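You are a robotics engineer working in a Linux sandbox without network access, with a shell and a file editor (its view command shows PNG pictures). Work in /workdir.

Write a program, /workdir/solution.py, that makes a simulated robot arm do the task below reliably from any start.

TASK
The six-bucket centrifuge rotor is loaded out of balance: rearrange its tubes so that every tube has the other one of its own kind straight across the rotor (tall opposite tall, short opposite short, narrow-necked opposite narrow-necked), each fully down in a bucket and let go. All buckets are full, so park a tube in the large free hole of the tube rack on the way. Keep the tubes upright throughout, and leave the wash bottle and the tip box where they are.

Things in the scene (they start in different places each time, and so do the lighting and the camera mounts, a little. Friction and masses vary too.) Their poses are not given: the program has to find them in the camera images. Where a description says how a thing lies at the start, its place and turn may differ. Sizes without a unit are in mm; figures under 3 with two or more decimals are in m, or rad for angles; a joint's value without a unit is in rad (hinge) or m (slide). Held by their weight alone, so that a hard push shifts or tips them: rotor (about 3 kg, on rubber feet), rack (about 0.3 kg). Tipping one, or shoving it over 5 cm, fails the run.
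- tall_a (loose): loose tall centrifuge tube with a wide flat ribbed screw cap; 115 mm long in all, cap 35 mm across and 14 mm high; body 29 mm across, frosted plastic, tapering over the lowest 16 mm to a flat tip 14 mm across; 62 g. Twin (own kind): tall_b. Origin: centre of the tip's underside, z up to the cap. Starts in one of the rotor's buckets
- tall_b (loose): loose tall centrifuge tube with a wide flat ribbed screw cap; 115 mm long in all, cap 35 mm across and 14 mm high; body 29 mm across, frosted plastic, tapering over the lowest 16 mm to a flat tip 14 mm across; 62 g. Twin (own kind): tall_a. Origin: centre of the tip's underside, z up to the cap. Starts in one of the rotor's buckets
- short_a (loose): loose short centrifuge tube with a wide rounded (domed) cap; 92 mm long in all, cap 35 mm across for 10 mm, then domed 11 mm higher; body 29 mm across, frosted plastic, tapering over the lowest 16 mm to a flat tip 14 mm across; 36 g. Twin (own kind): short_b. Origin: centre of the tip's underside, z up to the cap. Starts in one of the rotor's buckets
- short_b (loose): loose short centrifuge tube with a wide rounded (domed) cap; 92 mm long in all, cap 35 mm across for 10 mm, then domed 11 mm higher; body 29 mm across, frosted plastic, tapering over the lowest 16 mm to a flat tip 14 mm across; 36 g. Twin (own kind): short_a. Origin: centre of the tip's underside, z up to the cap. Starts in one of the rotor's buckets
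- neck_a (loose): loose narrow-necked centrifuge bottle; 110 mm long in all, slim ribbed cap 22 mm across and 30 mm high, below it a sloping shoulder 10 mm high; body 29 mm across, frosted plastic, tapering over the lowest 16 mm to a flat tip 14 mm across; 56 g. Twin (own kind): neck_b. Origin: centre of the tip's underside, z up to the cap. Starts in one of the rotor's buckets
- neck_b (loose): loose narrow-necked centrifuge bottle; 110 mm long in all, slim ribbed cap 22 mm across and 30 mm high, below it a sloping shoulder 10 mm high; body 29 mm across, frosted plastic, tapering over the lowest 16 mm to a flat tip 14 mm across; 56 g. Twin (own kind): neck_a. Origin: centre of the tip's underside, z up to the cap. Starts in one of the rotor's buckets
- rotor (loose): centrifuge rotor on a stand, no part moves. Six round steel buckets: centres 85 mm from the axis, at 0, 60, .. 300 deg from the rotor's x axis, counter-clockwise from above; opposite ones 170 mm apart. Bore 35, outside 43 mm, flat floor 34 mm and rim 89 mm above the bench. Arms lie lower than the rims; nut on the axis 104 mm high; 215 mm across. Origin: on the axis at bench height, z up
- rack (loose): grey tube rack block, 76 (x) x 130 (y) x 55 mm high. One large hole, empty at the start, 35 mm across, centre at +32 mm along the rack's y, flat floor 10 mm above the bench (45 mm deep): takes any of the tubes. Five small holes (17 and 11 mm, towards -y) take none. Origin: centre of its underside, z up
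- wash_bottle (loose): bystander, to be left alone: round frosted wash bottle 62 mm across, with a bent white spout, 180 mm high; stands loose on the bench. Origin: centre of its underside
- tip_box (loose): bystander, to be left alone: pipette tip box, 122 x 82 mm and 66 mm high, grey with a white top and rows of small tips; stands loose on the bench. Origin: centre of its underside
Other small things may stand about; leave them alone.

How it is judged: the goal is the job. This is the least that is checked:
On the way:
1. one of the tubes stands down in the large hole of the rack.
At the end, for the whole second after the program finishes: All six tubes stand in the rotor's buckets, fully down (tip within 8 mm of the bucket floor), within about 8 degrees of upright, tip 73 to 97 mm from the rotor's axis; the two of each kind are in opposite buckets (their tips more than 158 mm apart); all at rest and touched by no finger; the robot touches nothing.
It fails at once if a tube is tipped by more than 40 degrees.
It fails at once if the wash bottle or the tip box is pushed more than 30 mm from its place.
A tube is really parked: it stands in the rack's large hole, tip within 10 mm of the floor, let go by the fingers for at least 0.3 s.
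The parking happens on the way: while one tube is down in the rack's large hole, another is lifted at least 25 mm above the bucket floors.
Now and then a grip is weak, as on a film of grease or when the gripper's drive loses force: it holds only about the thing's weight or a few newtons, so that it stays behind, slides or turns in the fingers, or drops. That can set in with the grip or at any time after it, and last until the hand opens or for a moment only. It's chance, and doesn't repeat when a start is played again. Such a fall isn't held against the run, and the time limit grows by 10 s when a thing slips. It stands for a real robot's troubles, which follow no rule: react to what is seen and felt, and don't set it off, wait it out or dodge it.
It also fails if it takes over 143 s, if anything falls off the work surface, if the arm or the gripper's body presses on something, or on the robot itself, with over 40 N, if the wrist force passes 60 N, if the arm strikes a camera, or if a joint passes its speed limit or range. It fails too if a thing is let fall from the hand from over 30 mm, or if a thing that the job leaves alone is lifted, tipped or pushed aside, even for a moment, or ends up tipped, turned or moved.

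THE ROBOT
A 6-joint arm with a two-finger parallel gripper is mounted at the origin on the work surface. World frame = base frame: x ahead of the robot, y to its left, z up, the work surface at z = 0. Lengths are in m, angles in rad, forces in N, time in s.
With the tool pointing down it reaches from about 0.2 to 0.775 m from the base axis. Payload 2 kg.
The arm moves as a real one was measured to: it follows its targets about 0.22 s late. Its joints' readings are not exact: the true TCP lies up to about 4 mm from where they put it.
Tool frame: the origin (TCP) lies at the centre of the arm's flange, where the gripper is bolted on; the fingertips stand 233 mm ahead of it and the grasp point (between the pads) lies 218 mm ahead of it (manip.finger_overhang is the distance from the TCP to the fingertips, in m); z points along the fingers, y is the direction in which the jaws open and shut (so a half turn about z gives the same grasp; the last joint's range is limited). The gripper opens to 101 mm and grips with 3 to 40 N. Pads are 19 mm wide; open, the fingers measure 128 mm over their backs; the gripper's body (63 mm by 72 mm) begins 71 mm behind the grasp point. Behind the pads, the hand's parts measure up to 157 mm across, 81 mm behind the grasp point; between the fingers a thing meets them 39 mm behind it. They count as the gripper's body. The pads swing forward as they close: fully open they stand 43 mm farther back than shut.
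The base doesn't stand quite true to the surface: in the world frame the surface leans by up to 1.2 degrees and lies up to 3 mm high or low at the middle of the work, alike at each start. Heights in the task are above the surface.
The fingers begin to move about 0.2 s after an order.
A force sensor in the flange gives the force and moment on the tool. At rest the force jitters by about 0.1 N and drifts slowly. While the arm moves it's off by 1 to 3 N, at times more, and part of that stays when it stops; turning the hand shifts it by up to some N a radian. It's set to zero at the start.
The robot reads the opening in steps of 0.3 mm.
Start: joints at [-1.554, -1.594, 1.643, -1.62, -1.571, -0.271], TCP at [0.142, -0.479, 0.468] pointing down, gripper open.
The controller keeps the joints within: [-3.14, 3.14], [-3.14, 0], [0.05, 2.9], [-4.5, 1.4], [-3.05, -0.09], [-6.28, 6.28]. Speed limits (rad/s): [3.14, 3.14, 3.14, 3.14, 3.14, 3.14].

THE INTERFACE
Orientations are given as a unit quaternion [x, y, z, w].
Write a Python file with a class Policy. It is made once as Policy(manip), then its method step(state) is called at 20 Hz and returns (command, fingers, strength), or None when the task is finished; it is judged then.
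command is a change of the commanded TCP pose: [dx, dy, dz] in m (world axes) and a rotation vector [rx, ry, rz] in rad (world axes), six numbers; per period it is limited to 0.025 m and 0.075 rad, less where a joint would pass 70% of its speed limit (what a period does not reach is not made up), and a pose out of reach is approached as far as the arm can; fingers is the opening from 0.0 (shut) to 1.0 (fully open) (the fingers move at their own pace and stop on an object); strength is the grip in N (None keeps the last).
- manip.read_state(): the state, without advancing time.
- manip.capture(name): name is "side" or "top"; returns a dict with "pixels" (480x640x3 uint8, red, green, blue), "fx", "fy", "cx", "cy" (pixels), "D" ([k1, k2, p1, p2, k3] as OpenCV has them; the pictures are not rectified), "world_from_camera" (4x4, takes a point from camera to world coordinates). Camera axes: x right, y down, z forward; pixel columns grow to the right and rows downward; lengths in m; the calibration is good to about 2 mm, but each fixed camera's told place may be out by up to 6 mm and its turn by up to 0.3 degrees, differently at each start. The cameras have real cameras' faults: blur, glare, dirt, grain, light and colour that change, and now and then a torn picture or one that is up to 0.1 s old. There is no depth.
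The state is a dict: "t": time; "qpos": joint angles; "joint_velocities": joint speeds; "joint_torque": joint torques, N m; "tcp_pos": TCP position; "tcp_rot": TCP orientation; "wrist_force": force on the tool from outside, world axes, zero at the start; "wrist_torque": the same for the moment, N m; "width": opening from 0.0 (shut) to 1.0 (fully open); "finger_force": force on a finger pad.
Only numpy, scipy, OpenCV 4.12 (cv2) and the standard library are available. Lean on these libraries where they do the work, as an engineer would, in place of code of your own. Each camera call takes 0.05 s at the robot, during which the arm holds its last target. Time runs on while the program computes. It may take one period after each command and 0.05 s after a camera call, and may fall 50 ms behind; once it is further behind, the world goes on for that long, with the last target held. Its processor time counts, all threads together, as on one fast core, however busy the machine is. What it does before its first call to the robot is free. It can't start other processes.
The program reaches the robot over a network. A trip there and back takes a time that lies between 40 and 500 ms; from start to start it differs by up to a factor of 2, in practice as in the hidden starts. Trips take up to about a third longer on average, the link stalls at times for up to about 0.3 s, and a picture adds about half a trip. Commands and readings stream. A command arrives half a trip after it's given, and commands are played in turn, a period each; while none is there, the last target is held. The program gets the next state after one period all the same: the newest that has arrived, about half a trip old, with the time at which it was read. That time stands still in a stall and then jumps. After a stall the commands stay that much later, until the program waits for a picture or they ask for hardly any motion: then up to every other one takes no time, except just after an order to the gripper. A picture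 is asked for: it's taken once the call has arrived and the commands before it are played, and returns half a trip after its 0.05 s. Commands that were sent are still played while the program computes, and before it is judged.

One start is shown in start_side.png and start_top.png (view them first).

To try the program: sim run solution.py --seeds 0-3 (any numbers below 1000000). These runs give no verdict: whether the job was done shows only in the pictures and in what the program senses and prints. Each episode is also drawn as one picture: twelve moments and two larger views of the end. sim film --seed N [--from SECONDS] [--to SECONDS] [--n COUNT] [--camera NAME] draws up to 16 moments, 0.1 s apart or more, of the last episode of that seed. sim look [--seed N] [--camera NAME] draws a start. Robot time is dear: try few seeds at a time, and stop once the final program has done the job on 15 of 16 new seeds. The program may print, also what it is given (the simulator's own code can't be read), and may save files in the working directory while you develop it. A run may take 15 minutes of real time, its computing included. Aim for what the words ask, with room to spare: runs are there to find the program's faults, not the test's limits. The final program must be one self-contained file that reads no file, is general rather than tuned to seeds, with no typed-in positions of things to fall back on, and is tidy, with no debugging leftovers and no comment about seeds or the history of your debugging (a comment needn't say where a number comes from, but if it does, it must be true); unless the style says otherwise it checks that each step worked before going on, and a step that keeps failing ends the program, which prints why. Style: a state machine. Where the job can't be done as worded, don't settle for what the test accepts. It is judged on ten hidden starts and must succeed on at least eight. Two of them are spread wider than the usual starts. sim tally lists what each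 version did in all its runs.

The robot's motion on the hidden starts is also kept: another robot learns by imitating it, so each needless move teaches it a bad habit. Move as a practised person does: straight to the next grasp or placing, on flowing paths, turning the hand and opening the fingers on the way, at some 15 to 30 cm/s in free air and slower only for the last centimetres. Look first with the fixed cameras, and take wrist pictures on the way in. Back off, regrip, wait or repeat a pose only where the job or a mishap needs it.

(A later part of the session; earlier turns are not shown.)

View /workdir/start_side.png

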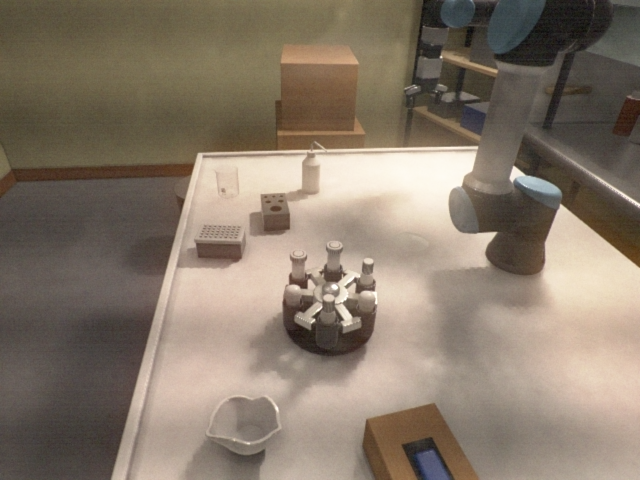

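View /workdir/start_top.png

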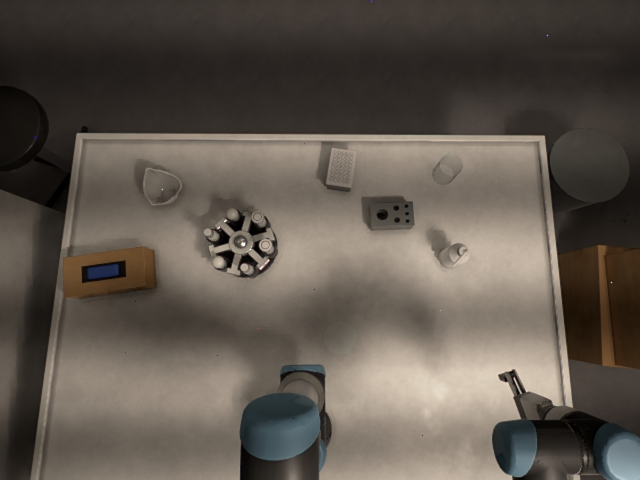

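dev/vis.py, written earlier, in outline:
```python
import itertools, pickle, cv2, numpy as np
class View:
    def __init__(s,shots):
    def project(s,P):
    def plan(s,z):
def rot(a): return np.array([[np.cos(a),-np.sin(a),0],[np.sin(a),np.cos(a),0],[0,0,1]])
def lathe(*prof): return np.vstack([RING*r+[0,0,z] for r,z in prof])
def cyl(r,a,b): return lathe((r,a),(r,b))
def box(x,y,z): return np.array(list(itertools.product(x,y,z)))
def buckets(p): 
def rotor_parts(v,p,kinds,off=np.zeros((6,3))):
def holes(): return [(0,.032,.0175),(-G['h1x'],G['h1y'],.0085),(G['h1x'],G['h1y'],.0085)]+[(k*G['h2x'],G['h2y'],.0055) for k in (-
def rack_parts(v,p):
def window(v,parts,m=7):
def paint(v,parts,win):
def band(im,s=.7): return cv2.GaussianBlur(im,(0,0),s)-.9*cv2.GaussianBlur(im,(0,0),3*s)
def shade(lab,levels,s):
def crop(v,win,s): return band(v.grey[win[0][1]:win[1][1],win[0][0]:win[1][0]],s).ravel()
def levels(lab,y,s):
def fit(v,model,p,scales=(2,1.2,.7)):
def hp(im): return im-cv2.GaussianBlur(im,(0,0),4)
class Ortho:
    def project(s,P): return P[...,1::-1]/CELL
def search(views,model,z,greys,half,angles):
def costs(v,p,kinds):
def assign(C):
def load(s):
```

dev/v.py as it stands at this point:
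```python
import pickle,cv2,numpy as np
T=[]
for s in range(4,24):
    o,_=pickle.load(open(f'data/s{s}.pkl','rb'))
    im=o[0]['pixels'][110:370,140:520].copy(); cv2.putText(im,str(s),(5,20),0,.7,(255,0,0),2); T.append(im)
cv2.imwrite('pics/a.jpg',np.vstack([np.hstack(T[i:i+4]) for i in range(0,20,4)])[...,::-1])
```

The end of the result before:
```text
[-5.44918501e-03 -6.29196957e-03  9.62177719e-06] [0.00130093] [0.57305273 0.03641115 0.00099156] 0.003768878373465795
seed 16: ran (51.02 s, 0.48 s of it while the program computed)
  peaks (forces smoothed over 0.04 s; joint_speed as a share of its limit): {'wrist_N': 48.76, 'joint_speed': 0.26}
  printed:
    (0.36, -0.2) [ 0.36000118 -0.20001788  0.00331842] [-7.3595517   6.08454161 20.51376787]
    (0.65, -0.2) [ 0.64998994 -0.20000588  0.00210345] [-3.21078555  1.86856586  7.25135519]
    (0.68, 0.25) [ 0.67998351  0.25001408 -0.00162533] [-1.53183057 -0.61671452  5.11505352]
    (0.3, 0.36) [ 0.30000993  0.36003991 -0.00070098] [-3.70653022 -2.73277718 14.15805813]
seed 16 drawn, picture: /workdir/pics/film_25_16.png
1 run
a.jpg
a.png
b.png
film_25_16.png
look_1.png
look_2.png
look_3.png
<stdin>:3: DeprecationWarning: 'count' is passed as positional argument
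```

```bash
cd /workdir; cat > dev/v.py <<'E'
from vis import *
np.set_printoptions(precision=1,suppress=True,linewidth=200)
log,pics,res=pickle.load(open('data/exp1.pkl','rb'))
for i,(tag,p,w,st) in enumerate(log):
    if tag in('close','lift','press','open') or (tag[:5]=='probe' and i%2==0) or (tag=='go' and i<150 and i%4==0): print(tag,'%.2f'%st['t'],p*1e3,(st['tcp_pos']-p)*1e3,st['wrist_force'],st['wrist_torque']/.22,'%.1f %.1f'%(st['width']*101,st['finger_force']))
r=[]
for t,sd,st in pics[1:]:
    v=View([sd]); u=v.project(st['tcp_pos']-[0,0,.19]).astype(int)
    r.append(cv2.resize(sd['pixels'][u[1]-100:u[1]+100,u[0]-60:u[0]+60],None,fx=4.4,fy=4.4,interpolation=cv2.INTER_CUBIC))
cv2.imwrite('pics/a.jpg',np.hstack(r)[...,::-1])
E
python3 dev/v.py
```

View /workdir/pics/a.jpg

View /workdir/pics/film_25_16.png

```text
go 0.00 [ 142.1 -479.2  468.5] [-0.1 -0.3 -0. ] [0. 0. 0.] [-0. -0. -0.] 101.2 0.0
go 0.91 [ 144.8 -473.2  468.5] [-2.8 -6.1  0. ] [ 0.  -0.2 -0. ] [-0.1  0.  -0. ] 101.2 0.0
go 1.11 [ 150.8 -459.9  468.5] [ -7.4 -16.5  -0. ] [ 0.1 -0.3  0.6] [-0.2  0.   0. ] 90.2 0.0
go 1.31 [ 159.8 -440.1  468.5] [-12.2 -27.   -0. ] [-0.4 -1.3 -0.5] [-0.2  0.2  0.1] 64.3 0.0
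go 1.51 [ 171.3 -414.5  468.5] [-16.5 -36.6   0.1] [-0.5 -0.6 -0.3] [-0.2  0.1  0. ] 55.4 0.0
go 1.71 [ 185.2 -383.9  468.5] [-20.2 -45.    0.1] [-0.4  0.1  1. ] [-0.3  0.1  0.1] 55.4 0.0
go 1.91 [ 200.9 -349.1  468.5] [-23.3 -52.2   0.2] [ 1.3  0.8 -0.5] [-0.1 -0.   0. ] 55.4 0.0
go 2.11 [ 218.2 -310.9  468.5] [-25.7 -58.2   0.3] [ 1.1  0.3 -0. ] [-0.2  0.   0. ] 55.4 0.0
go 2.31 [ 236.7 -270.1  468.5] [-27.7 -62.9   0.3] [1.8 1.5 1. ] [-0.  -0.1 -0.1] 55.4 0.0
go 2.51 [ 256.  -227.4  468.5] [-29.  -66.4   0.3] [ 0.6 -0.6  0.3] [-0.1 -0.1  0. ] 55.4 0.0
go 2.71 [ 275.8 -183.7  468.5] [-29.8 -68.6   0.2] [1.  0.1 0.1] [-0.1 -0.1  0. ] 55.4 0.0
go 2.91 [ 295.7 -139.6  468.5] [-30.1 -69.7   0.2] [3.7 0.7 0.4] [-0.  -0.1  0. ] 55.4 0.0
go 3.11 [315.5 -96.  468.5] [-29.9 -69.6   0.1] [0.  1.1 0.2] [-0.  -0.1  0. ] 55.4 0.0
go 3.31 [334.6 -53.8 468.5] [-29.3 -68.3   0. ] [ 0.4  0.9 -0.2] [ 0.1 -0.2 -0. ] 55.4 0.0
go 3.51 [352.8 -13.5 468.5] [-28.2 -65.7   0.1] [ 0.7 -0.5  0.2] [ 0.1 -0.2 -0. ] 55.4 0.0
go 3.71 [369.8  23.9 468.5] [-26.6 -61.9   0.1] [0.8 0.1 0.4] [ 0.1 -0.2  0. ] 55.4 0.0
go 3.91 [385.1  57.7 468.5] [-24.4 -56.7   0.2] [-0.  -1.6  0.2] [ 0.1 -0.2  0.1] 55.4 0.0
go 4.11 [398.4  87.1 468.5] [-21.7 -50.2   0.2] [ 0.1  0.1 -0.1] [ 0.  -0.2  0.1] 55.4 0.0
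go 4.31 [409.3 111.3 468.5] [-18.4 -42.4   0.2] [1.7 0.3 0.9] [ 0.2 -0.3  0. ] 55.4 0.0
go 4.51 [417.6 129.6 468.5] [-14.5 -33.3   0.2] [1.8 0.1 0.2] [ 0.1 -0.2  0. ] 55.4 0.0
go 4.71 [422.8 141.1 468.5] [-10.  -23.    0.1] [ 1.3  1.  -0.2] [ 0.2 -0.4 -0. ] 55.4 0.0
go 4.91 [424.6 145.2 468.5] [ -5.  -11.5   0.1] [ 1.6  0.4 -0.4] [ 0.2 -0.3  0. ] 55.4 0.0
go 5.11 [424.6 145.2 468.5] [-1.3 -3.  -0. ] [ 1.5  1.  -0.1] [ 0.2 -0.3  0.1] 55.4 0.0
go 5.31 [424.6 145.2 468.5] [-0.2 -0.5 -0. ] [1.7 0.7 0.1] [ 0.1 -0.3  0.1] 55.4 0.0
go 5.77 [424.6 145.2 461.7] [-0.  -0.   6.8] [1.8 0.8 0.4] [ 0.  -0.3  0.1] 55.4 0.0
go 5.97 [424.6 145.2 426.4] [ 0.  -0.  39.7] [1.6 1.4 0.5] [ 0.1 -0.2  0. ] 55.4 0.0
go 6.17 [424.6 145.2 403.5] [ 0.3  0.  41. ] [1.  1.  0.3] [ 0.1 -0.3  0. ] 55.4 0.0
go 6.37 [424.6 145.2 403.5] [ 0.3  0.  12.7] [ 2.3  0.5 -0.2] [ 0.  -0.2  0. ] 55.4 0.0
go 6.57 [424.6 145.2 403.5] [0.1 0.  2.5] [1.2 1.2 0. ] [ 0.2 -0.3 -0. ] 55.4 0.0
go 7.02 [424.6 145.2 401.7] [-0.   0.   1.9] [1.8 0.5 0.1] [ 0.1 -0.3  0. ] 55.4 0.0
go 7.22 [424.6 145.2 390.1] [ 0.  -0.  12.8] [1.5 0.5 0.2] [ 0.  -0.3  0. ] 55.4 0.0
go 7.42 [424.6 145.2 373.8] [ 0.   0.  22.3] [1.7 0.7 0.3] [ 0.2 -0.2 -0.1] 55.4 0.0
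go 7.62 [424.6 145.2 360.4] [ 0.1  0.  22.3] [ 1.6 -0.1  0.5] [ 0.  -0.3  0.1] 55.4 0.0
go 7.82 [424.6 145.2 356.5] [ 0.1  0.  11.7] [ 1.5  0.2 -0.8] [ 0.1 -0.3  0.1] 55.4 0.0
go 8.02 [424.6 145.2 356.5] [0.  0.  2.8] [1.6 0.2 0.1] [ 0.  -0.2  0.1] 55.4 0.0
go 8.22 [424.6 145.2 356.5] [0.  0.  0.5] [1.8 0.6 0.1] [ 0.2 -0.2 -0. ] 55.4 0.0
close 8.32 [424.6 145.2 356.5] [-0.   0.   0.2] [1.6 1.2 0.2] [ 0.2 -0.3 -0. ] 55.4 0.0
close 8.37 [424.6 145.2 356.5] [-0.   0.   0.1] [1.7 0.9 0.2] [ 0.1 -0.3 -0. ] 55.4 0.0
close 8.42 [424.6 145.2 356.5] [-0.   0.   0.1] [1.5 0.9 0. ] [ 0.1 -0.2 -0. ] 55.4 0.0
close 8.47 [424.6 145.2 356.5] [-0.   0.   0.1] [1.5 0.9 0.1] [ 0.1 -0.2 -0. ] 55.4 0.0
close 8.52 [424.6 145.2 356.5] [-0.  -0.   0.1] [1.6 0.9 0.1] [ 0.2 -0.2 -0. ] 55.4 0.0
close 8.57 [424.6 145.2 356.5] [-0.  0.  0.] [1.5 1.  0.1] [ 0.1 -0.2 -0. ] 55.4 0.0
close 8.62 [424.6 145.2 356.5] [-0.  0.  0.] [1.5 1.  0.1] [ 0.2 -0.3 -0. ] 50.4 0.0
close 8.67 [424.6 145.2 356.5] [-0.  0.  0.] [ 1.5  0.9 -0.1] [ 0.1 -0.2 -0. ] 44.1 0.0
close 8.72 [424.6 145.2 356.5] [-0.  0.  0.] [ 1.6  1.  -0.1] [ 0.1 -0.2  0. ] 37.8 0.0
close 8.77 [424.6 145.2 356.5] [0.  0.  0.1] [2.  1.7 2.4] [ 1.9 -0.8 -0. ] 34.5 10.0
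close 8.82 [424.6 145.2 356.5] [0.  0.1 0.2] [2.  1.8 1.9] [ 1.7 -0.8 -0. ] 34.5 10.0
close 8.87 [424.6 145.2 356.5] [0.  0.1 0.2] [2.1 1.7 1.8] [ 1.7 -0.8 -0. ] 34.5 10.0
close 8.92 [424.6 145.2 356.5] [0.  0.1 0.2] [1.9 1.8 1.8] [ 1.7 -0.8 -0. ] 34.5 10.0
close 8.97 [424.6 145.2 356.5] [0.  0.1 0.2] [2.1 1.9 1.9] [ 1.7 -0.8 -0. ] 34.5 10.0
close 9.02 [424.6 145.2 356.5] [0.  0.1 0.2] [2.  2.1 2.1] [ 1.7 -0.8 -0. ] 34.5 10.0
close 9.07 [424.6 145.2 356.5] [0.  0.1 0.2] [2.1 1.9 1.9] [ 1.7 -0.8 -0. ] 34.5 10.0
close 9.12 [424.6 145.2 356.5] [0.  0.1 0.2] [2.1 1.8 1.8] [ 1.7 -0.8 -0. ] 34.5 10.0
close 9.17 [424.6 145.2 356.5] [0.  0.1 0.2] [1.8 1.7 1.9] [ 1.7 -0.8 -0. ] 34.5 10.0
close 9.22 [424.6 145.2 356.5] [0.  0.1 0.2] [2.  2.  1.8] [ 1.7 -0.8  0. ] 34.5 10.0
close 9.27 [424.6 145.2 356.5] [0.  0.  0.2] [2.  1.8 2.1] [ 1.7 -0.8 -0. ] 34.5 10.0
close 9.32 [424.6 145.2 356.5] [0.  0.1 0.2] [1.9 2.  1.8] [ 1.7 -0.8 -0. ] 34.5 10.0
close 9.37 [424.6 145.2 356.5] [0.  0.1 0.1] [2.  1.9 1.8] [ 1.7 -0.8 -0. ] 34.5 10.0
close 9.42 [424.6 145.2 356.5] [0.  0.1 0.2] [2.2 1.9 1.8] [ 1.7 -0.8 -0. ] 34.5 10.0
close 9.47 [424.6 145.2 356.5] [0.  0.1 0.2] [1.8 2.  2. ] [ 1.7 -0.8 -0.1] 34.5 10.0
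close 9.52 [424.6 145.2 356.5] [0.  0.  0.2] [1.9 1.8 1.7] [ 1.7 -0.8 -0. ] 34.5 10.0
close 9.57 [424.6 145.2 356.5] [0.  0.1 0.2] [1.9 1.8 2. ] [ 1.7 -0.8 -0. ] 34.5 10.0
close 9.62 [424.6 145.2 356.5] [0.  0.1 0.2] [1.7 1.8 1.9] [ 1.7 -0.8 -0. ] 34.5 10.0
close 9.67 [424.6 145.2 356.5] [0.  0.1 0.2] [1.9 2.  1.8] [ 1.7 -0.8 -0. ] 34.5 10.0
close 9.72 [424.6 145.2 356.5] [0.  0.1 0.2] [1.8 1.8 1.9] [ 1.7 -0.8 -0. ] 34.5 10.0
close 9.77 [424.6 145.2 356.5] [0.  0.  0.2] [2.  1.8 1.8] [ 1.7 -0.8 -0. ] 34.5 10.0
lift 9.82 [424.6 145.2 357.2] [ 0.   0.  -0.6] [2.1 1.8 1.9] [ 1.7 -0.8 -0. ] 34.5 10.0
lift 10.12 [424.6 145.2 359.1] [ 0.   0.  -2.4] [1.7 1.8 1.8] [ 1.7 -0.8 -0. ] 34.5 10.0
lift 10.17 [424.6 145.2 361.5] [ 0.   0.1 -4.8] [2.  1.8 1.7] [ 1.7 -0.8 -0. ] 34.5 10.0
lift 10.22 [424.6 145.2 363.9] [ 0.   0.1 -7.2] [2.  1.8 0.8] [ 1.7 -0.8 -0. ] 34.5 9.9
lift 10.27 [424.6 145.2 365.8] [-0.   0.1 -8.9] [ 2.1  2.2 -0.9] [ 1.9 -0.9 -0.1] 34.5 9.8
lift 10.32 [424.6 145.2 366.5] [-0.   0.1 -9.1] [ 2.2  1.8 -1.1] [ 1.8 -1.1  0. ] 34.5 9.8
lift 10.37 [424.6 145.2 366.5] [-0.   0.1 -8. ] [ 2.1  2.2 -1.3] [ 1.7 -0.9 -0.1] 34.5 9.8
lift 10.42 [424.6 145.2 366.5] [-0.   0.1 -6.5] [ 1.8  1.8 -1.5] [ 1.3 -0.9  0. ] 34.5 9.8
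lift 10.47 [424.6 145.2 366.5] [ 0.   0.  -4.9] [ 2.1  1.6 -1.1] [ 1.  -0.7 -0. ] 34.5 9.7
lift 10.52 [424.6 145.2 366.5] [ 0.   0.  -3.5] [ 1.8  1.5 -1. ] [ 0.7 -0.5 -0. ] 34.5 9.7
lift 10.57 [424.6 145.2 366.5] [ 0.   0.  -2.4] [ 1.6  1.1 -0.6] [ 0.6 -0.5 -0. ] 34.5 9.7
lift 10.62 [424.6 145.2 366.5] [ 0.   0.  -1.6] [ 1.7  0.7 -0.6] [ 0.5 -0.4  0. ] 34.5 9.7
lift 10.67 [424.6 145.2 366.5] [ 0.   0.  -1.1] [ 1.9  0.8 -0.7] [ 0.4 -0.4  0. ] 34.5 9.7
lift 10.72 [424.6 145.2 366.5] [ 0.   0.  -0.7] [ 2.2  1.2 -0.3] [ 0.4 -0.4  0. ] 34.5 9.7
lift 10.77 [424.6 145.2 366.5] [-0.   0.  -0.5] [ 2.   0.9 -0.7] [ 0.4 -0.5  0. ] 34.5 9.7
lift 10.82 [424.6 145.2 366.5] [-0.   0.  -0.3] [ 1.9  1.  -0.3] [ 0.4 -0.4 -0. ] 34.5 9.7
lift 10.87 [424.6 145.2 366.5] [-0.   0.  -0.2] [ 1.6  1.1 -0.4] [ 0.4 -0.4 -0. ] 34.5 9.7
lift 10.92 [424.6 145.2 366.5] [ 0.   0.  -0.1] [ 1.8  1.2 -0.3] [ 0.5 -0.4 -0. ] 34.5 9.7
lift 10.97 [424.6 145.2 366.5] [-0.   0.  -0.1] [ 1.7  1.2 -0.4] [ 0.5 -0.4 -0. ] 34.5 9.7
lift 11.02 [424.6 145.2 366.5] [ 0.   0.  -0.1] [ 1.8  1.2 -0.5] [ 0.5 -0.4 -0. ] 34.5 9.7
probe[0, 1, 0] 11.07 [424.6 145.5 366.5] [ 0.  -0.3 -0. ] [ 1.7  1.1 -0.6] [ 0.5 -0.4 -0. ] 34.5 9.7
probe[0, 1, 0] 11.17 [424.6 146.1 366.5] [-0.  -0.9 -0. ] [ 1.7  1.2 -0.6] [ 0.5 -0.4 -0. ] 34.5 9.7
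probe[0, 1, 0] 11.27 [424.6 146.7 366.5] [-0.  -1.4 -0. ] [ 1.8  1.2 -0.6] [ 0.2 -0.3 -0. ] 34.5 9.7
probe[0, 1, 0] 11.37 [424.6 147.3 366.5] [-0.  -1.7 -0. ] [ 1.6  1.3 -1. ] [ 0.1 -0.3 -0. ] 34.5 9.7
probe[0, 1, 0] 11.47 [424.6 147.9 366.5] [-0.  -1.8 -0. ] [ 1.7  1.3 -1. ] [ 0.2 -0.3 -0. ] 34.5 9.7
probe[0, 1, 0] 11.57 [424.6 148.5 366.5] [ 0.  -1.9 -0. ] [ 2.   0.7 -0.6] [ 0.1 -0.3 -0. ] 34.5 9.7
probe[0, 1, 0] 11.67 [424.6 149.1 366.5] [-0.  -1.9 -0. ] [ 1.5  0.8 -1. ] [ 0.1 -0.2  0. ] 34.5 9.7
probe[0, 1, 0] 11.77 [424.6 149.7 366.5] [-0.  -1.9 -0. ] [ 1.8  0.6 -1. ] [ 0.1 -0.3  0. ] 34.5 9.7
probe[0, 1, 0] 11.87 [424.6 150.3 366.5] [-0.  -1.9 -0. ] [ 2.1  0.4 -0.6] [ 0.1 -0.3  0.1] 34.5 9.7
probe[0, 1, 0] 11.97 [424.6 150.9 366.5] [-0.  -1.9 -0. ] [ 1.8  0.8 -1.1] [-0.  -0.3  0. ] 34.5 9.6
probe[0, 1, 0] 12.07 [424.6 151.5 366.5] [-0.  -1.9 -0. ] [ 1.4  0.8 -0.4] [-0.7 -0.2 -0. ] 34.5 9.6
probe[0, 1, 0] 12.17 [424.6 152.1 366.5] [ 0.  -2.  -0.1] [ 1.1 -0.3 -0.3] [-2.3  0.3  0. ] 34.5 9.4
probe[0, 1, 0] 12.27 [424.6 152.7 366.5] [-0. -2. -0.] [ 0.9 -1.3  0.4] [-4.4  1.   0. ] 34.5 9.3
probe[0, 1, 0] 12.37 [424.6 153.3 366.5] [-0.  -2.1 -0.1] [ 0.4 -1.9  0.6] [-4.9  1.1 -0. ] 34.5 9.2
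probe[0, 1, 0] 12.47 [424.6 153.9 366.5] [-0.  -2.1 -0. ] [ 0.6 -2.2  0.3] [-5.3  1.2  0. ] 34.5 9.2
probe[0, 1, 0] 12.57 [424.6 153.9 366.5] [-0.  -1.5 -0. ] [ 1.  -2.6  0.3] [-5.8  1.2  0. ] 34.5 9.2
probe[0, 1, 0] 12.67 [424.6 153.9 366.5] [-0.  -0.9 -0. ] [ 0.6 -3.   0.2] [-6.3  1.3  0.1] 34.5 9.2
probe[0, 1, 0] 12.77 [424.6 153.9 366.5] [-0.  -0.6 -0. ] [ 1.1 -3.5  0.1] [-6.6  1.1  0.1] 34.5 9.2
probe[0, 1, 0] 12.87 [424.6 153.9 366.5] [ 0.  -0.4 -0. ] [ 0.8 -2.8  0.1] [-6.3  0.9  0.1] 34.5 9.2
probe[0, -1, 0] 13.77 [424.6 144.6 366.5] [0.  1.  0.1] [ 3.6  5.3 -0.3] [ 8.  -2.6 -0.1] 34.5 9.8
probe[0, -1, 0] 13.87 [424.6 144.  366.5] [0.  1.5 0.1] [ 3.4  5.7 -0.3] [ 8.6 -2.8 -0.1] 34.5 9.9
probe[0, -1, 0] 13.97 [424.6 143.4 366.5] [0.  1.9 0.1] [3.3 5.8 0.5] [ 8.9 -2.9 -0. ] 34.5 10.0
probe[0, -1, 0] 14.07 [424.6 142.8 366.5] [0.  2.1 0.2] [3.6 5.9 0.7] [ 9.5 -3.  -0.1] 34.5 10.2
probe[0, -1, 0] 14.17 [424.6 142.2 366.5] [0.  2.2 0.2] [3.7 6.6 1. ] [ 9.7 -3.  -0.1] 34.5 10.5
probe[0, -1, 0] 14.27 [424.6 141.6 366.5] [0.  2.2 0.3] [3.7 7.5 1.3] [11.1 -3.5 -0.1] 34.5 11.0
probe[0, -1, 0] 14.37 [424.6 141.  366.5] [0.  2.3 0.3] [3.9 7.9 1.3] [11.2 -3.7 -0.1] 34.5 11.5
probe[0, -1, 0] 14.47 [424.6 140.4 366.5] [0.1 2.3 0.3] [3.6 8.2 1.5] [12.  -3.9 -0.1] 34.5 12.2
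probe[0, -1, 0] 14.57 [424.6 140.4 366.5] [0.  1.7 0.3] [3.7 8.4 1.4] [12.7 -4.1 -0.1] 34.5 12.9
probe[0, -1, 0] 14.67 [424.6 140.4 366.5] [0.1 1.2 0.3] [3.8 9.4 2.1] [13.8 -4.4 -0.2] 34.5 13.5
probe[0, -1, 0] 14.77 [424.6 140.4 366.5] [0.1 0.8 0.4] [4.3 9.3 1.9] [14.1 -4.6 -0.2] 34.5 14.0
probe[0, -1, 0] 14.87 [424.6 140.4 366.5] [0.1 0.6 0.3] [4.2 9.2 2.4] [14.1 -4.6 -0.2] 34.5 14.3
probe[1, 0, 0] 15.57 [424.9 145.2 366.5] [-0.3 -0.3 -0. ] [ 1.6  0.6 -0.8] [ 0.1 -0.3  0. ] 34.5 12.0
probe[1, 0, 0] 15.67 [425.5 145.2 366.5] [-0.9 -0.1 -0. ] [ 1.7  0.8 -0.4] [ 0.1 -0.3  0. ] 34.5 12.0
probe[1, 0, 0] 15.77 [426.1 145.2 366.5] [-1.4 -0.  -0. ] [ 1.6  0.6 -0.7] [ 0.1 -0.2 -0. ] 34.5 12.0
probe[1, 0, 0] 15.87 [426.7 145.2 366.5] [-1.7 -0.  -0. ] [ 1.4  1.1 -0.5] [ 0.1 -0.2 -0. ] 34.5 12.0
probe[1, 0, 0] 15.97 [427.3 145.2 366.5] [-1.8  0.  -0. ] [ 1.5  0.6 -0.9] [ 0.  -0.2  0. ] 34.5 12.0
probe[1, 0, 0] 16.07 [427.9 145.2 366.5] [-1.9  0.  -0. ] [ 1.4  0.7 -0.7] [ 0.  -0.2  0. ] 34.5 12.0
probe[1, 0, 0] 16.17 [428.5 145.2 366.5] [-1.9 -0.  -0. ] [ 1.5  0.9 -0.6] [ 0.1 -0.2 -0. ] 34.5 12.0
probe[1, 0, 0] 16.27 [429.1 145.2 366.5] [-1.9 -0.  -0. ] [ 1.5  0.4 -0.8] [-0.1 -0.   0. ] 34.5 11.9
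probe[1, 0, 0] 16.37 [429.7 145.2 366.5] [-1.9 -0.  -0. ] [ 1.6  0.7 -0.6] [-0.3  0.2 -0. ] 34.5 11.9
probe[1, 0, 0] 16.47 [430.3 145.2 366.5] [-1.9 -0.  -0.1] [ 1.5  0.9 -0.8] [-0.4  0.4 -0. ] 34.5 11.8
probe[1, 0, 0] 16.57 [430.9 145.2 366.5] [-1.9 -0.  -0.1] [ 1.2  0.4 -0.7] [-0.7  0.7  0. ] 34.5 11.8
probe[1, 0, 0] 16.67 [431.5 145.2 366.5] [-1.9 -0.  -0.1] [ 1.   0.2 -0.6] [-0.8  0.8 -0. ] 34.5 11.7
probe[1, 0, 0] 16.77 [432.1 145.2 366.5] [-1.9 -0.  -0.1] [ 0.8  0.3 -0.5] [-0.8  1.2  0. ] 34.5 11.7
probe[1, 0, 0] 16.87 [432.7 145.2 366.5] [-1.9 -0.  -0.1] [ 0.8  0.2 -0.2] [-0.5  1.2  0. ] 34.5 11.7
probe[1, 0, 0] 16.97 [433.3 145.2 366.5] [-2.  -0.  -0.1] [ 0.6  0.2 -0.5] [-0.5  1.5  0. ] 34.5 11.7
probe[1, 0, 0] 17.07 [433.6 145.2 366.5] [-1.7 -0.  -0.1] [ 0.3  0.6 -0.4] [-0.5  1.7 -0. ] 34.5 11.6
probe[1, 0, 0] 17.17 [433.6 145.2 366.5] [-1.1  0.  -0.1] [ 0.3  0.5 -0.4] [-0.7  1.9 -0. ] 34.5 11.5
probe[1, 0, 0] 17.27 [433.6 145.2 366.5] [-0.6 -0.  -0.1] [ 0.2  0.3 -0.2] [-0.7  2.   0. ] 34.5 11.4
probe[1, 0, 0] 17.37 [433.6 145.2 366.5] [-0.3 -0.  -0.1] [0.1 0.6 0.1] [-0.9  2.  -0. ] 34.5 11.3
probe[-1, 0, 0] 18.27 [424.3 145.2 366.5] [ 0.6  0.  -0. ] [ 2.1  0.6 -0.3] [ 0.1 -0.3  0. ] 34.5 11.4
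probe[-1, 0, 0] 18.37 [423.7 145.2 366.5] [ 1.   0.  -0.1] [ 2.   0.8 -0.5] [ 0.1 -0.3  0. ] 34.5 11.4
probe[-1, 0, 0] 18.47 [423.1 145.2 366.5] [ 1.4  0.  -0. ] [ 2.   0.7 -0.4] [ 0.1 -0.3  0. ] 34.5 11.4
probe[-1, 0, 0] 18.57 [422.5 145.2 366.5] [ 1.7  0.  -0. ] [ 2.2  0.8 -0.3] [ 0.3 -0.5  0. ] 34.5 11.5
probe[-1, 0, 0] 18.67 [421.9 145.2 366.5] [ 1.8  0.  -0. ] [ 2.4  1.3 -0.1] [ 0.5 -0.7  0. ] 34.5 11.5
probe[-1, 0, 0] 18.77 [421.3 145.2 366.5] [1.9 0.  0. ] [ 2.2  0.8 -0.5] [ 0.8 -1.1 -0. ] 34.5 11.5
probe[-1, 0, 0] 18.87 [420.7 145.2 366.5] [1.9 0.  0. ] [ 2.7  1.3 -0.6] [ 1.2 -1.6 -0. ] 34.5 11.6
probe[-1, 0, 0] 18.97 [420.1 145.2 366.5] [1.9 0.1 0. ] [ 2.6  1.9 -0.6] [ 1.7 -1.9 -0.1] 34.5 11.6
probe[-1, 0, 0] 19.07 [419.5 145.2 366.5] [1.9 0.1 0.1] [ 2.8  2.4 -0.7] [ 2.3 -2.4 -0. ] 34.5 11.7
probe[-1, 0, 0] 19.17 [418.9 145.2 366.5] [2.  0.1 0.1] [ 3.4  2.5 -0.6] [ 3.1 -2.9 -0.1] 34.5 11.8
probe[-1, 0, 0] 19.27 [418.3 145.2 366.5] [2.  0.1 0.1] [ 3.6  3.1 -0.4] [ 3.9 -3.4 -0.1] 34.5 11.9
probe[-1, 0, 0] 19.37 [417.7 145.2 366.5] [2.  0.1 0.2] [4.  3.9 0.2] [ 4.8 -4.  -0.1] 34.5 12.1
probe[-1, 0, 0] 19.47 [417.7 145.2 366.5] [1.4 0.2 0.2] [4.3 4.2 0.2] [ 5.5 -4.3 -0.1] 34.5 12.2
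probe[-1, 0, 0] 19.57 [417.7 145.2 366.5] [0.8 0.2 0.2] [ 4.9  4.7 -0.3] [ 6.  -4.5 -0. ] 34.5 12.4
probe[-1, 0, 0] 19.67 [417.7 145.2 366.5] [0.4 0.2 0.2] [ 4.4  4.8 -0.1] [ 6.4 -4.6 -0. ] 34.5 12.5
probe[-1, 0, 0] 19.77 [417.7 145.2 366.5] [0.2 0.2 0.2] [4.6 4.6 0.1] [ 6.3 -4.5  0. ] 34.5 12.6
press 20.57 [424.6 145.2 366.4] [-0.3  0.   0.1] [ 1.9  0.5 -0.5] [ 0.1 -0.3  0. ] 34.5 11.6
press 20.62 [424.6 145.2 365.9] [-0.2  0.   0.5] [ 1.8  0.7 -0.6] [ 0.1 -0.3  0. ] 34.5 11.6
press 20.67 [424.6 145.2 365.3] [-0.1  0.   1.2] [ 1.9  0.6 -0.5] [ 0.  -0.3  0. ] 34.5 11.6
press 20.72 [424.6 145.2 364.5] [-0.1  0.   2. ] [ 1.9  0.5 -0.2] [ 0.  -0.3  0. ] 34.5 11.6
press 20.77 [424.6 145.2 363.5] [-0.1 -0.   2.9] [ 1.9  0.7 -0.6] [ 0.1 -0.3  0. ] 34.5 11.6
press 20.82 [424.6 145.2 362.4] [-0.   0.   3.9] [ 1.7  0.6 -0.5] [ 0.1 -0.3  0. ] 34.5 11.6
press 20.87 [424.6 145.2 361.2] [-0.   0.   4.8] [ 1.8  0.5 -0.6] [-0.  -0.2  0.1] 34.5 11.6
press 20.92 [424.6 145.2 360. ] [-0.   0.   5.5] [ 2.2  0.3 -0.3] [ 0.  -0.2  0. ] 34.5 11.6
press 20.97 [424.6 145.2 358.8] [-0.   0.   6.2] [ 2.1  0.4 -0.3] [ 0.1 -0.2  0. ] 34.5 11.6
press 21.02 [424.6 145.2 357.6] [-0.   0.   6.6] [ 1.6  0.5 -0.3] [ 0.  -0.2  0. ] 34.5 11.6
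press 21.07 [424.6 145.2 356.5] [-0.   0.   6.9] [ 1.3  0.8 -0.4] [ 0.1 -0.2 -0. ] 34.5 11.6
press 21.12 [424.6 145.2 355.5] [-0.   0.   6.8] [ 1.4  1.1 -0.5] [ 0.1 -0.2 -0. ] 34.5 11.6
press 21.17 [424.6 145.2 354.7] [-0.   0.   6.6] [ 1.2  1.4 -0.2] [ 0.1 -0.2 -0. ] 34.5 11.6
press 21.22 [424.6 145.2 354.1] [-0.   0.   6.2] [ 1.1  1.2 -0.1] [ 0.1 -0.2  0. ] 34.5 11.6
press 21.27 [424.6 145.2 353.6] [-0.   0.   5.4] [ 1.8  0.9 -0.1] [ 0.1 -0.2  0. ] 34.5 11.6
press 21.32 [424.6 145.2 353.5] [0.  0.  4.5] [1.2 0.4 4.9] [ 0.   0.2 -0. ] 34.5 12.0
press 21.37 [424.6 145.2 353.5] [ 0.1 -0.   4.1] [ 1.2 -0.3 15.9] [-1.2  0.5  0. ] 34.5 12.3
press 21.42 [424.6 145.2 353.5] [ 0.3 -0.   3.8] [ 1.3 -0.  20.9] [-0.1 -0.1  0. ] 34.5 12.4
press 21.47 [424.6 145.2 353.5] [0.3 0.  3.5] [ 2.4  1.4 23.4] [ 1.2 -1.   0. ] 34.5 11.3
press 21.52 [424.6 145.2 353.5] [0.3 0.  3.1] [ 1.8  1.1 24.7] [ 1.3 -0.6  0. ] 34.5 11.5
press 21.57 [424.6 145.2 353.5] [0.3 0.  2.8] [ 1.4  1.7 25.9] [ 1.6 -0.5 -0. ] 34.5 11.7
press 21.62 [424.6 145.2 353.5] [0.3 0.1 2.5] [ 2.7  1.3 23.9] [ 1.2 -1.4  0. ] 34.5 11.3
press 21.67 [424.6 145.2 353.5] [0.3 0.  2.3] [ 2.2  1.4 26.8] [ 1.2 -0.9  0. ] 34.5 11.5
press 21.72 [424.6 145.2 353.5] [0.3 0.1 2.2] [ 2.   1.4 27. ] [ 1.3 -0.7 -0.1] 34.5 11.5
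press 21.77 [424.6 145.2 353.5] [0.4 0.  2.2] [ 2.   1.4 25.8] [ 1.5 -0.6 -0. ] 34.5 11.4
press 21.82 [424.6 145.2 353.5] [0.3 0.  2.1] [ 2.1  1.2 26.9] [ 1.3 -0.8 -0. ] 34.5 11.5
open 21.87 [424.6 145.2 353.5] [0.3 0.  2.1] [ 1.9  1.6 27.1] [ 1.3 -0.7 -0. ] 34.5 11.5
open 21.92 [424.6 145.2 353.5] [0.3 0.  2.1] [ 1.9  1.5 26.4] [ 1.4 -0.8 -0. ] 34.5 11.5
open 21.97 [424.6 145.2 353.5] [0.3 0.  2. ] [ 1.9  1.3 26.6] [ 1.3 -0.8 -0. ] 34.5 11.5
open 22.02 [424.6 145.2 353.5] [0.3 0.  2. ] [ 1.8  1.3 26.5] [ 1.3 -0.8 -0. ] 34.5 11.5
open 22.07 [424.6 145.2 353.5] [0.3 0.  2. ] [ 1.8  1.3 26.7] [ 1.3 -0.8 -0. ] 34.5 11.5
open 22.12 [424.6 145.2 353.5] [0.4 0.  2. ] [ 1.9  1.4 26.5] [ 1.3 -0.7 -0. ] 34.5 11.5
open 22.17 [424.6 145.2 353.5] [0.  0.  0.9] [1.2 1.3 0.3] [ 0.2  0.2 -0. ] 39.8 0.0
open 22.22 [424.6 145.2 353.5] [-0.1 -0.   0.2] [1.8 0.9 0.8] [ 0.1 -0.1 -0.1] 46.1 0.0
open 22.27 [424.6 145.2 353.5] [-0.   0.   0.1] [1.3 0.8 0.5] [ 0.1 -0.1 -0. ] 52.4 0.0
open 22.32 [424.6 145.2 353.5] [-0.  0.  0.] [1.8 1.  0.4] [ 0.1 -0.3 -0. ] 55.4 0.0
open 22.37 [424.6 145.2 353.5] [-0.  0.  0.] [1.4 0.9 0.2] [ 0.1 -0.2 -0. ] 55.4 0.0
open 22.42 [424.6 145.2 353.5] [-0.  0.  0.] [1.5 0.9 0.2] [ 0.1 -0.2 -0. ] 55.4 0.0
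open 22.47 [424.6 145.2 353.5] [-0.  0.  0.] [1.6 0.7 0. ] [ 0.1 -0.2 -0. ] 55.4 0.0
open 22.52 [424.6 145.2 353.5] [0. 0. 0.] [1.5 0.8 0. ] [ 0.1 -0.2  0. ] 55.4 0.0
open 22.57 [424.6 145.2 353.5] [-0. -0. -0.] [1.6 1.  0.1] [ 0.1 -0.2  0. ] 55.4 0.0
open 22.62 [424.6 145.2 353.5] [-0.  0.  0.] [ 1.7  0.9 -0.1] [ 0.1 -0.2 -0. ] 55.4 0.0
open 22.67 [424.6 145.2 353.5] [-0.  0.  0.] [1.6 0.8 0. ] [ 0.1 -0.2 -0. ] 55.4 0.0
open 22.72 [424.6 145.2 353.5] [0. 0. 0.] [1.6 0.8 0.1] [ 0.1 -0.2 -0. ] 55.4 0.0
open 22.77 [424.6 145.2 353.5] [0. 0. 0.] [1.6 0.8 0.1] [ 0.1 -0.2  0. ] 55.4 0.0
open 22.82 [424.6 145.2 353.5] [-0.  0.  0.] [1.6 0.9 0. ] [ 0.1 -0.2  0. ] 55.4 0.0
```

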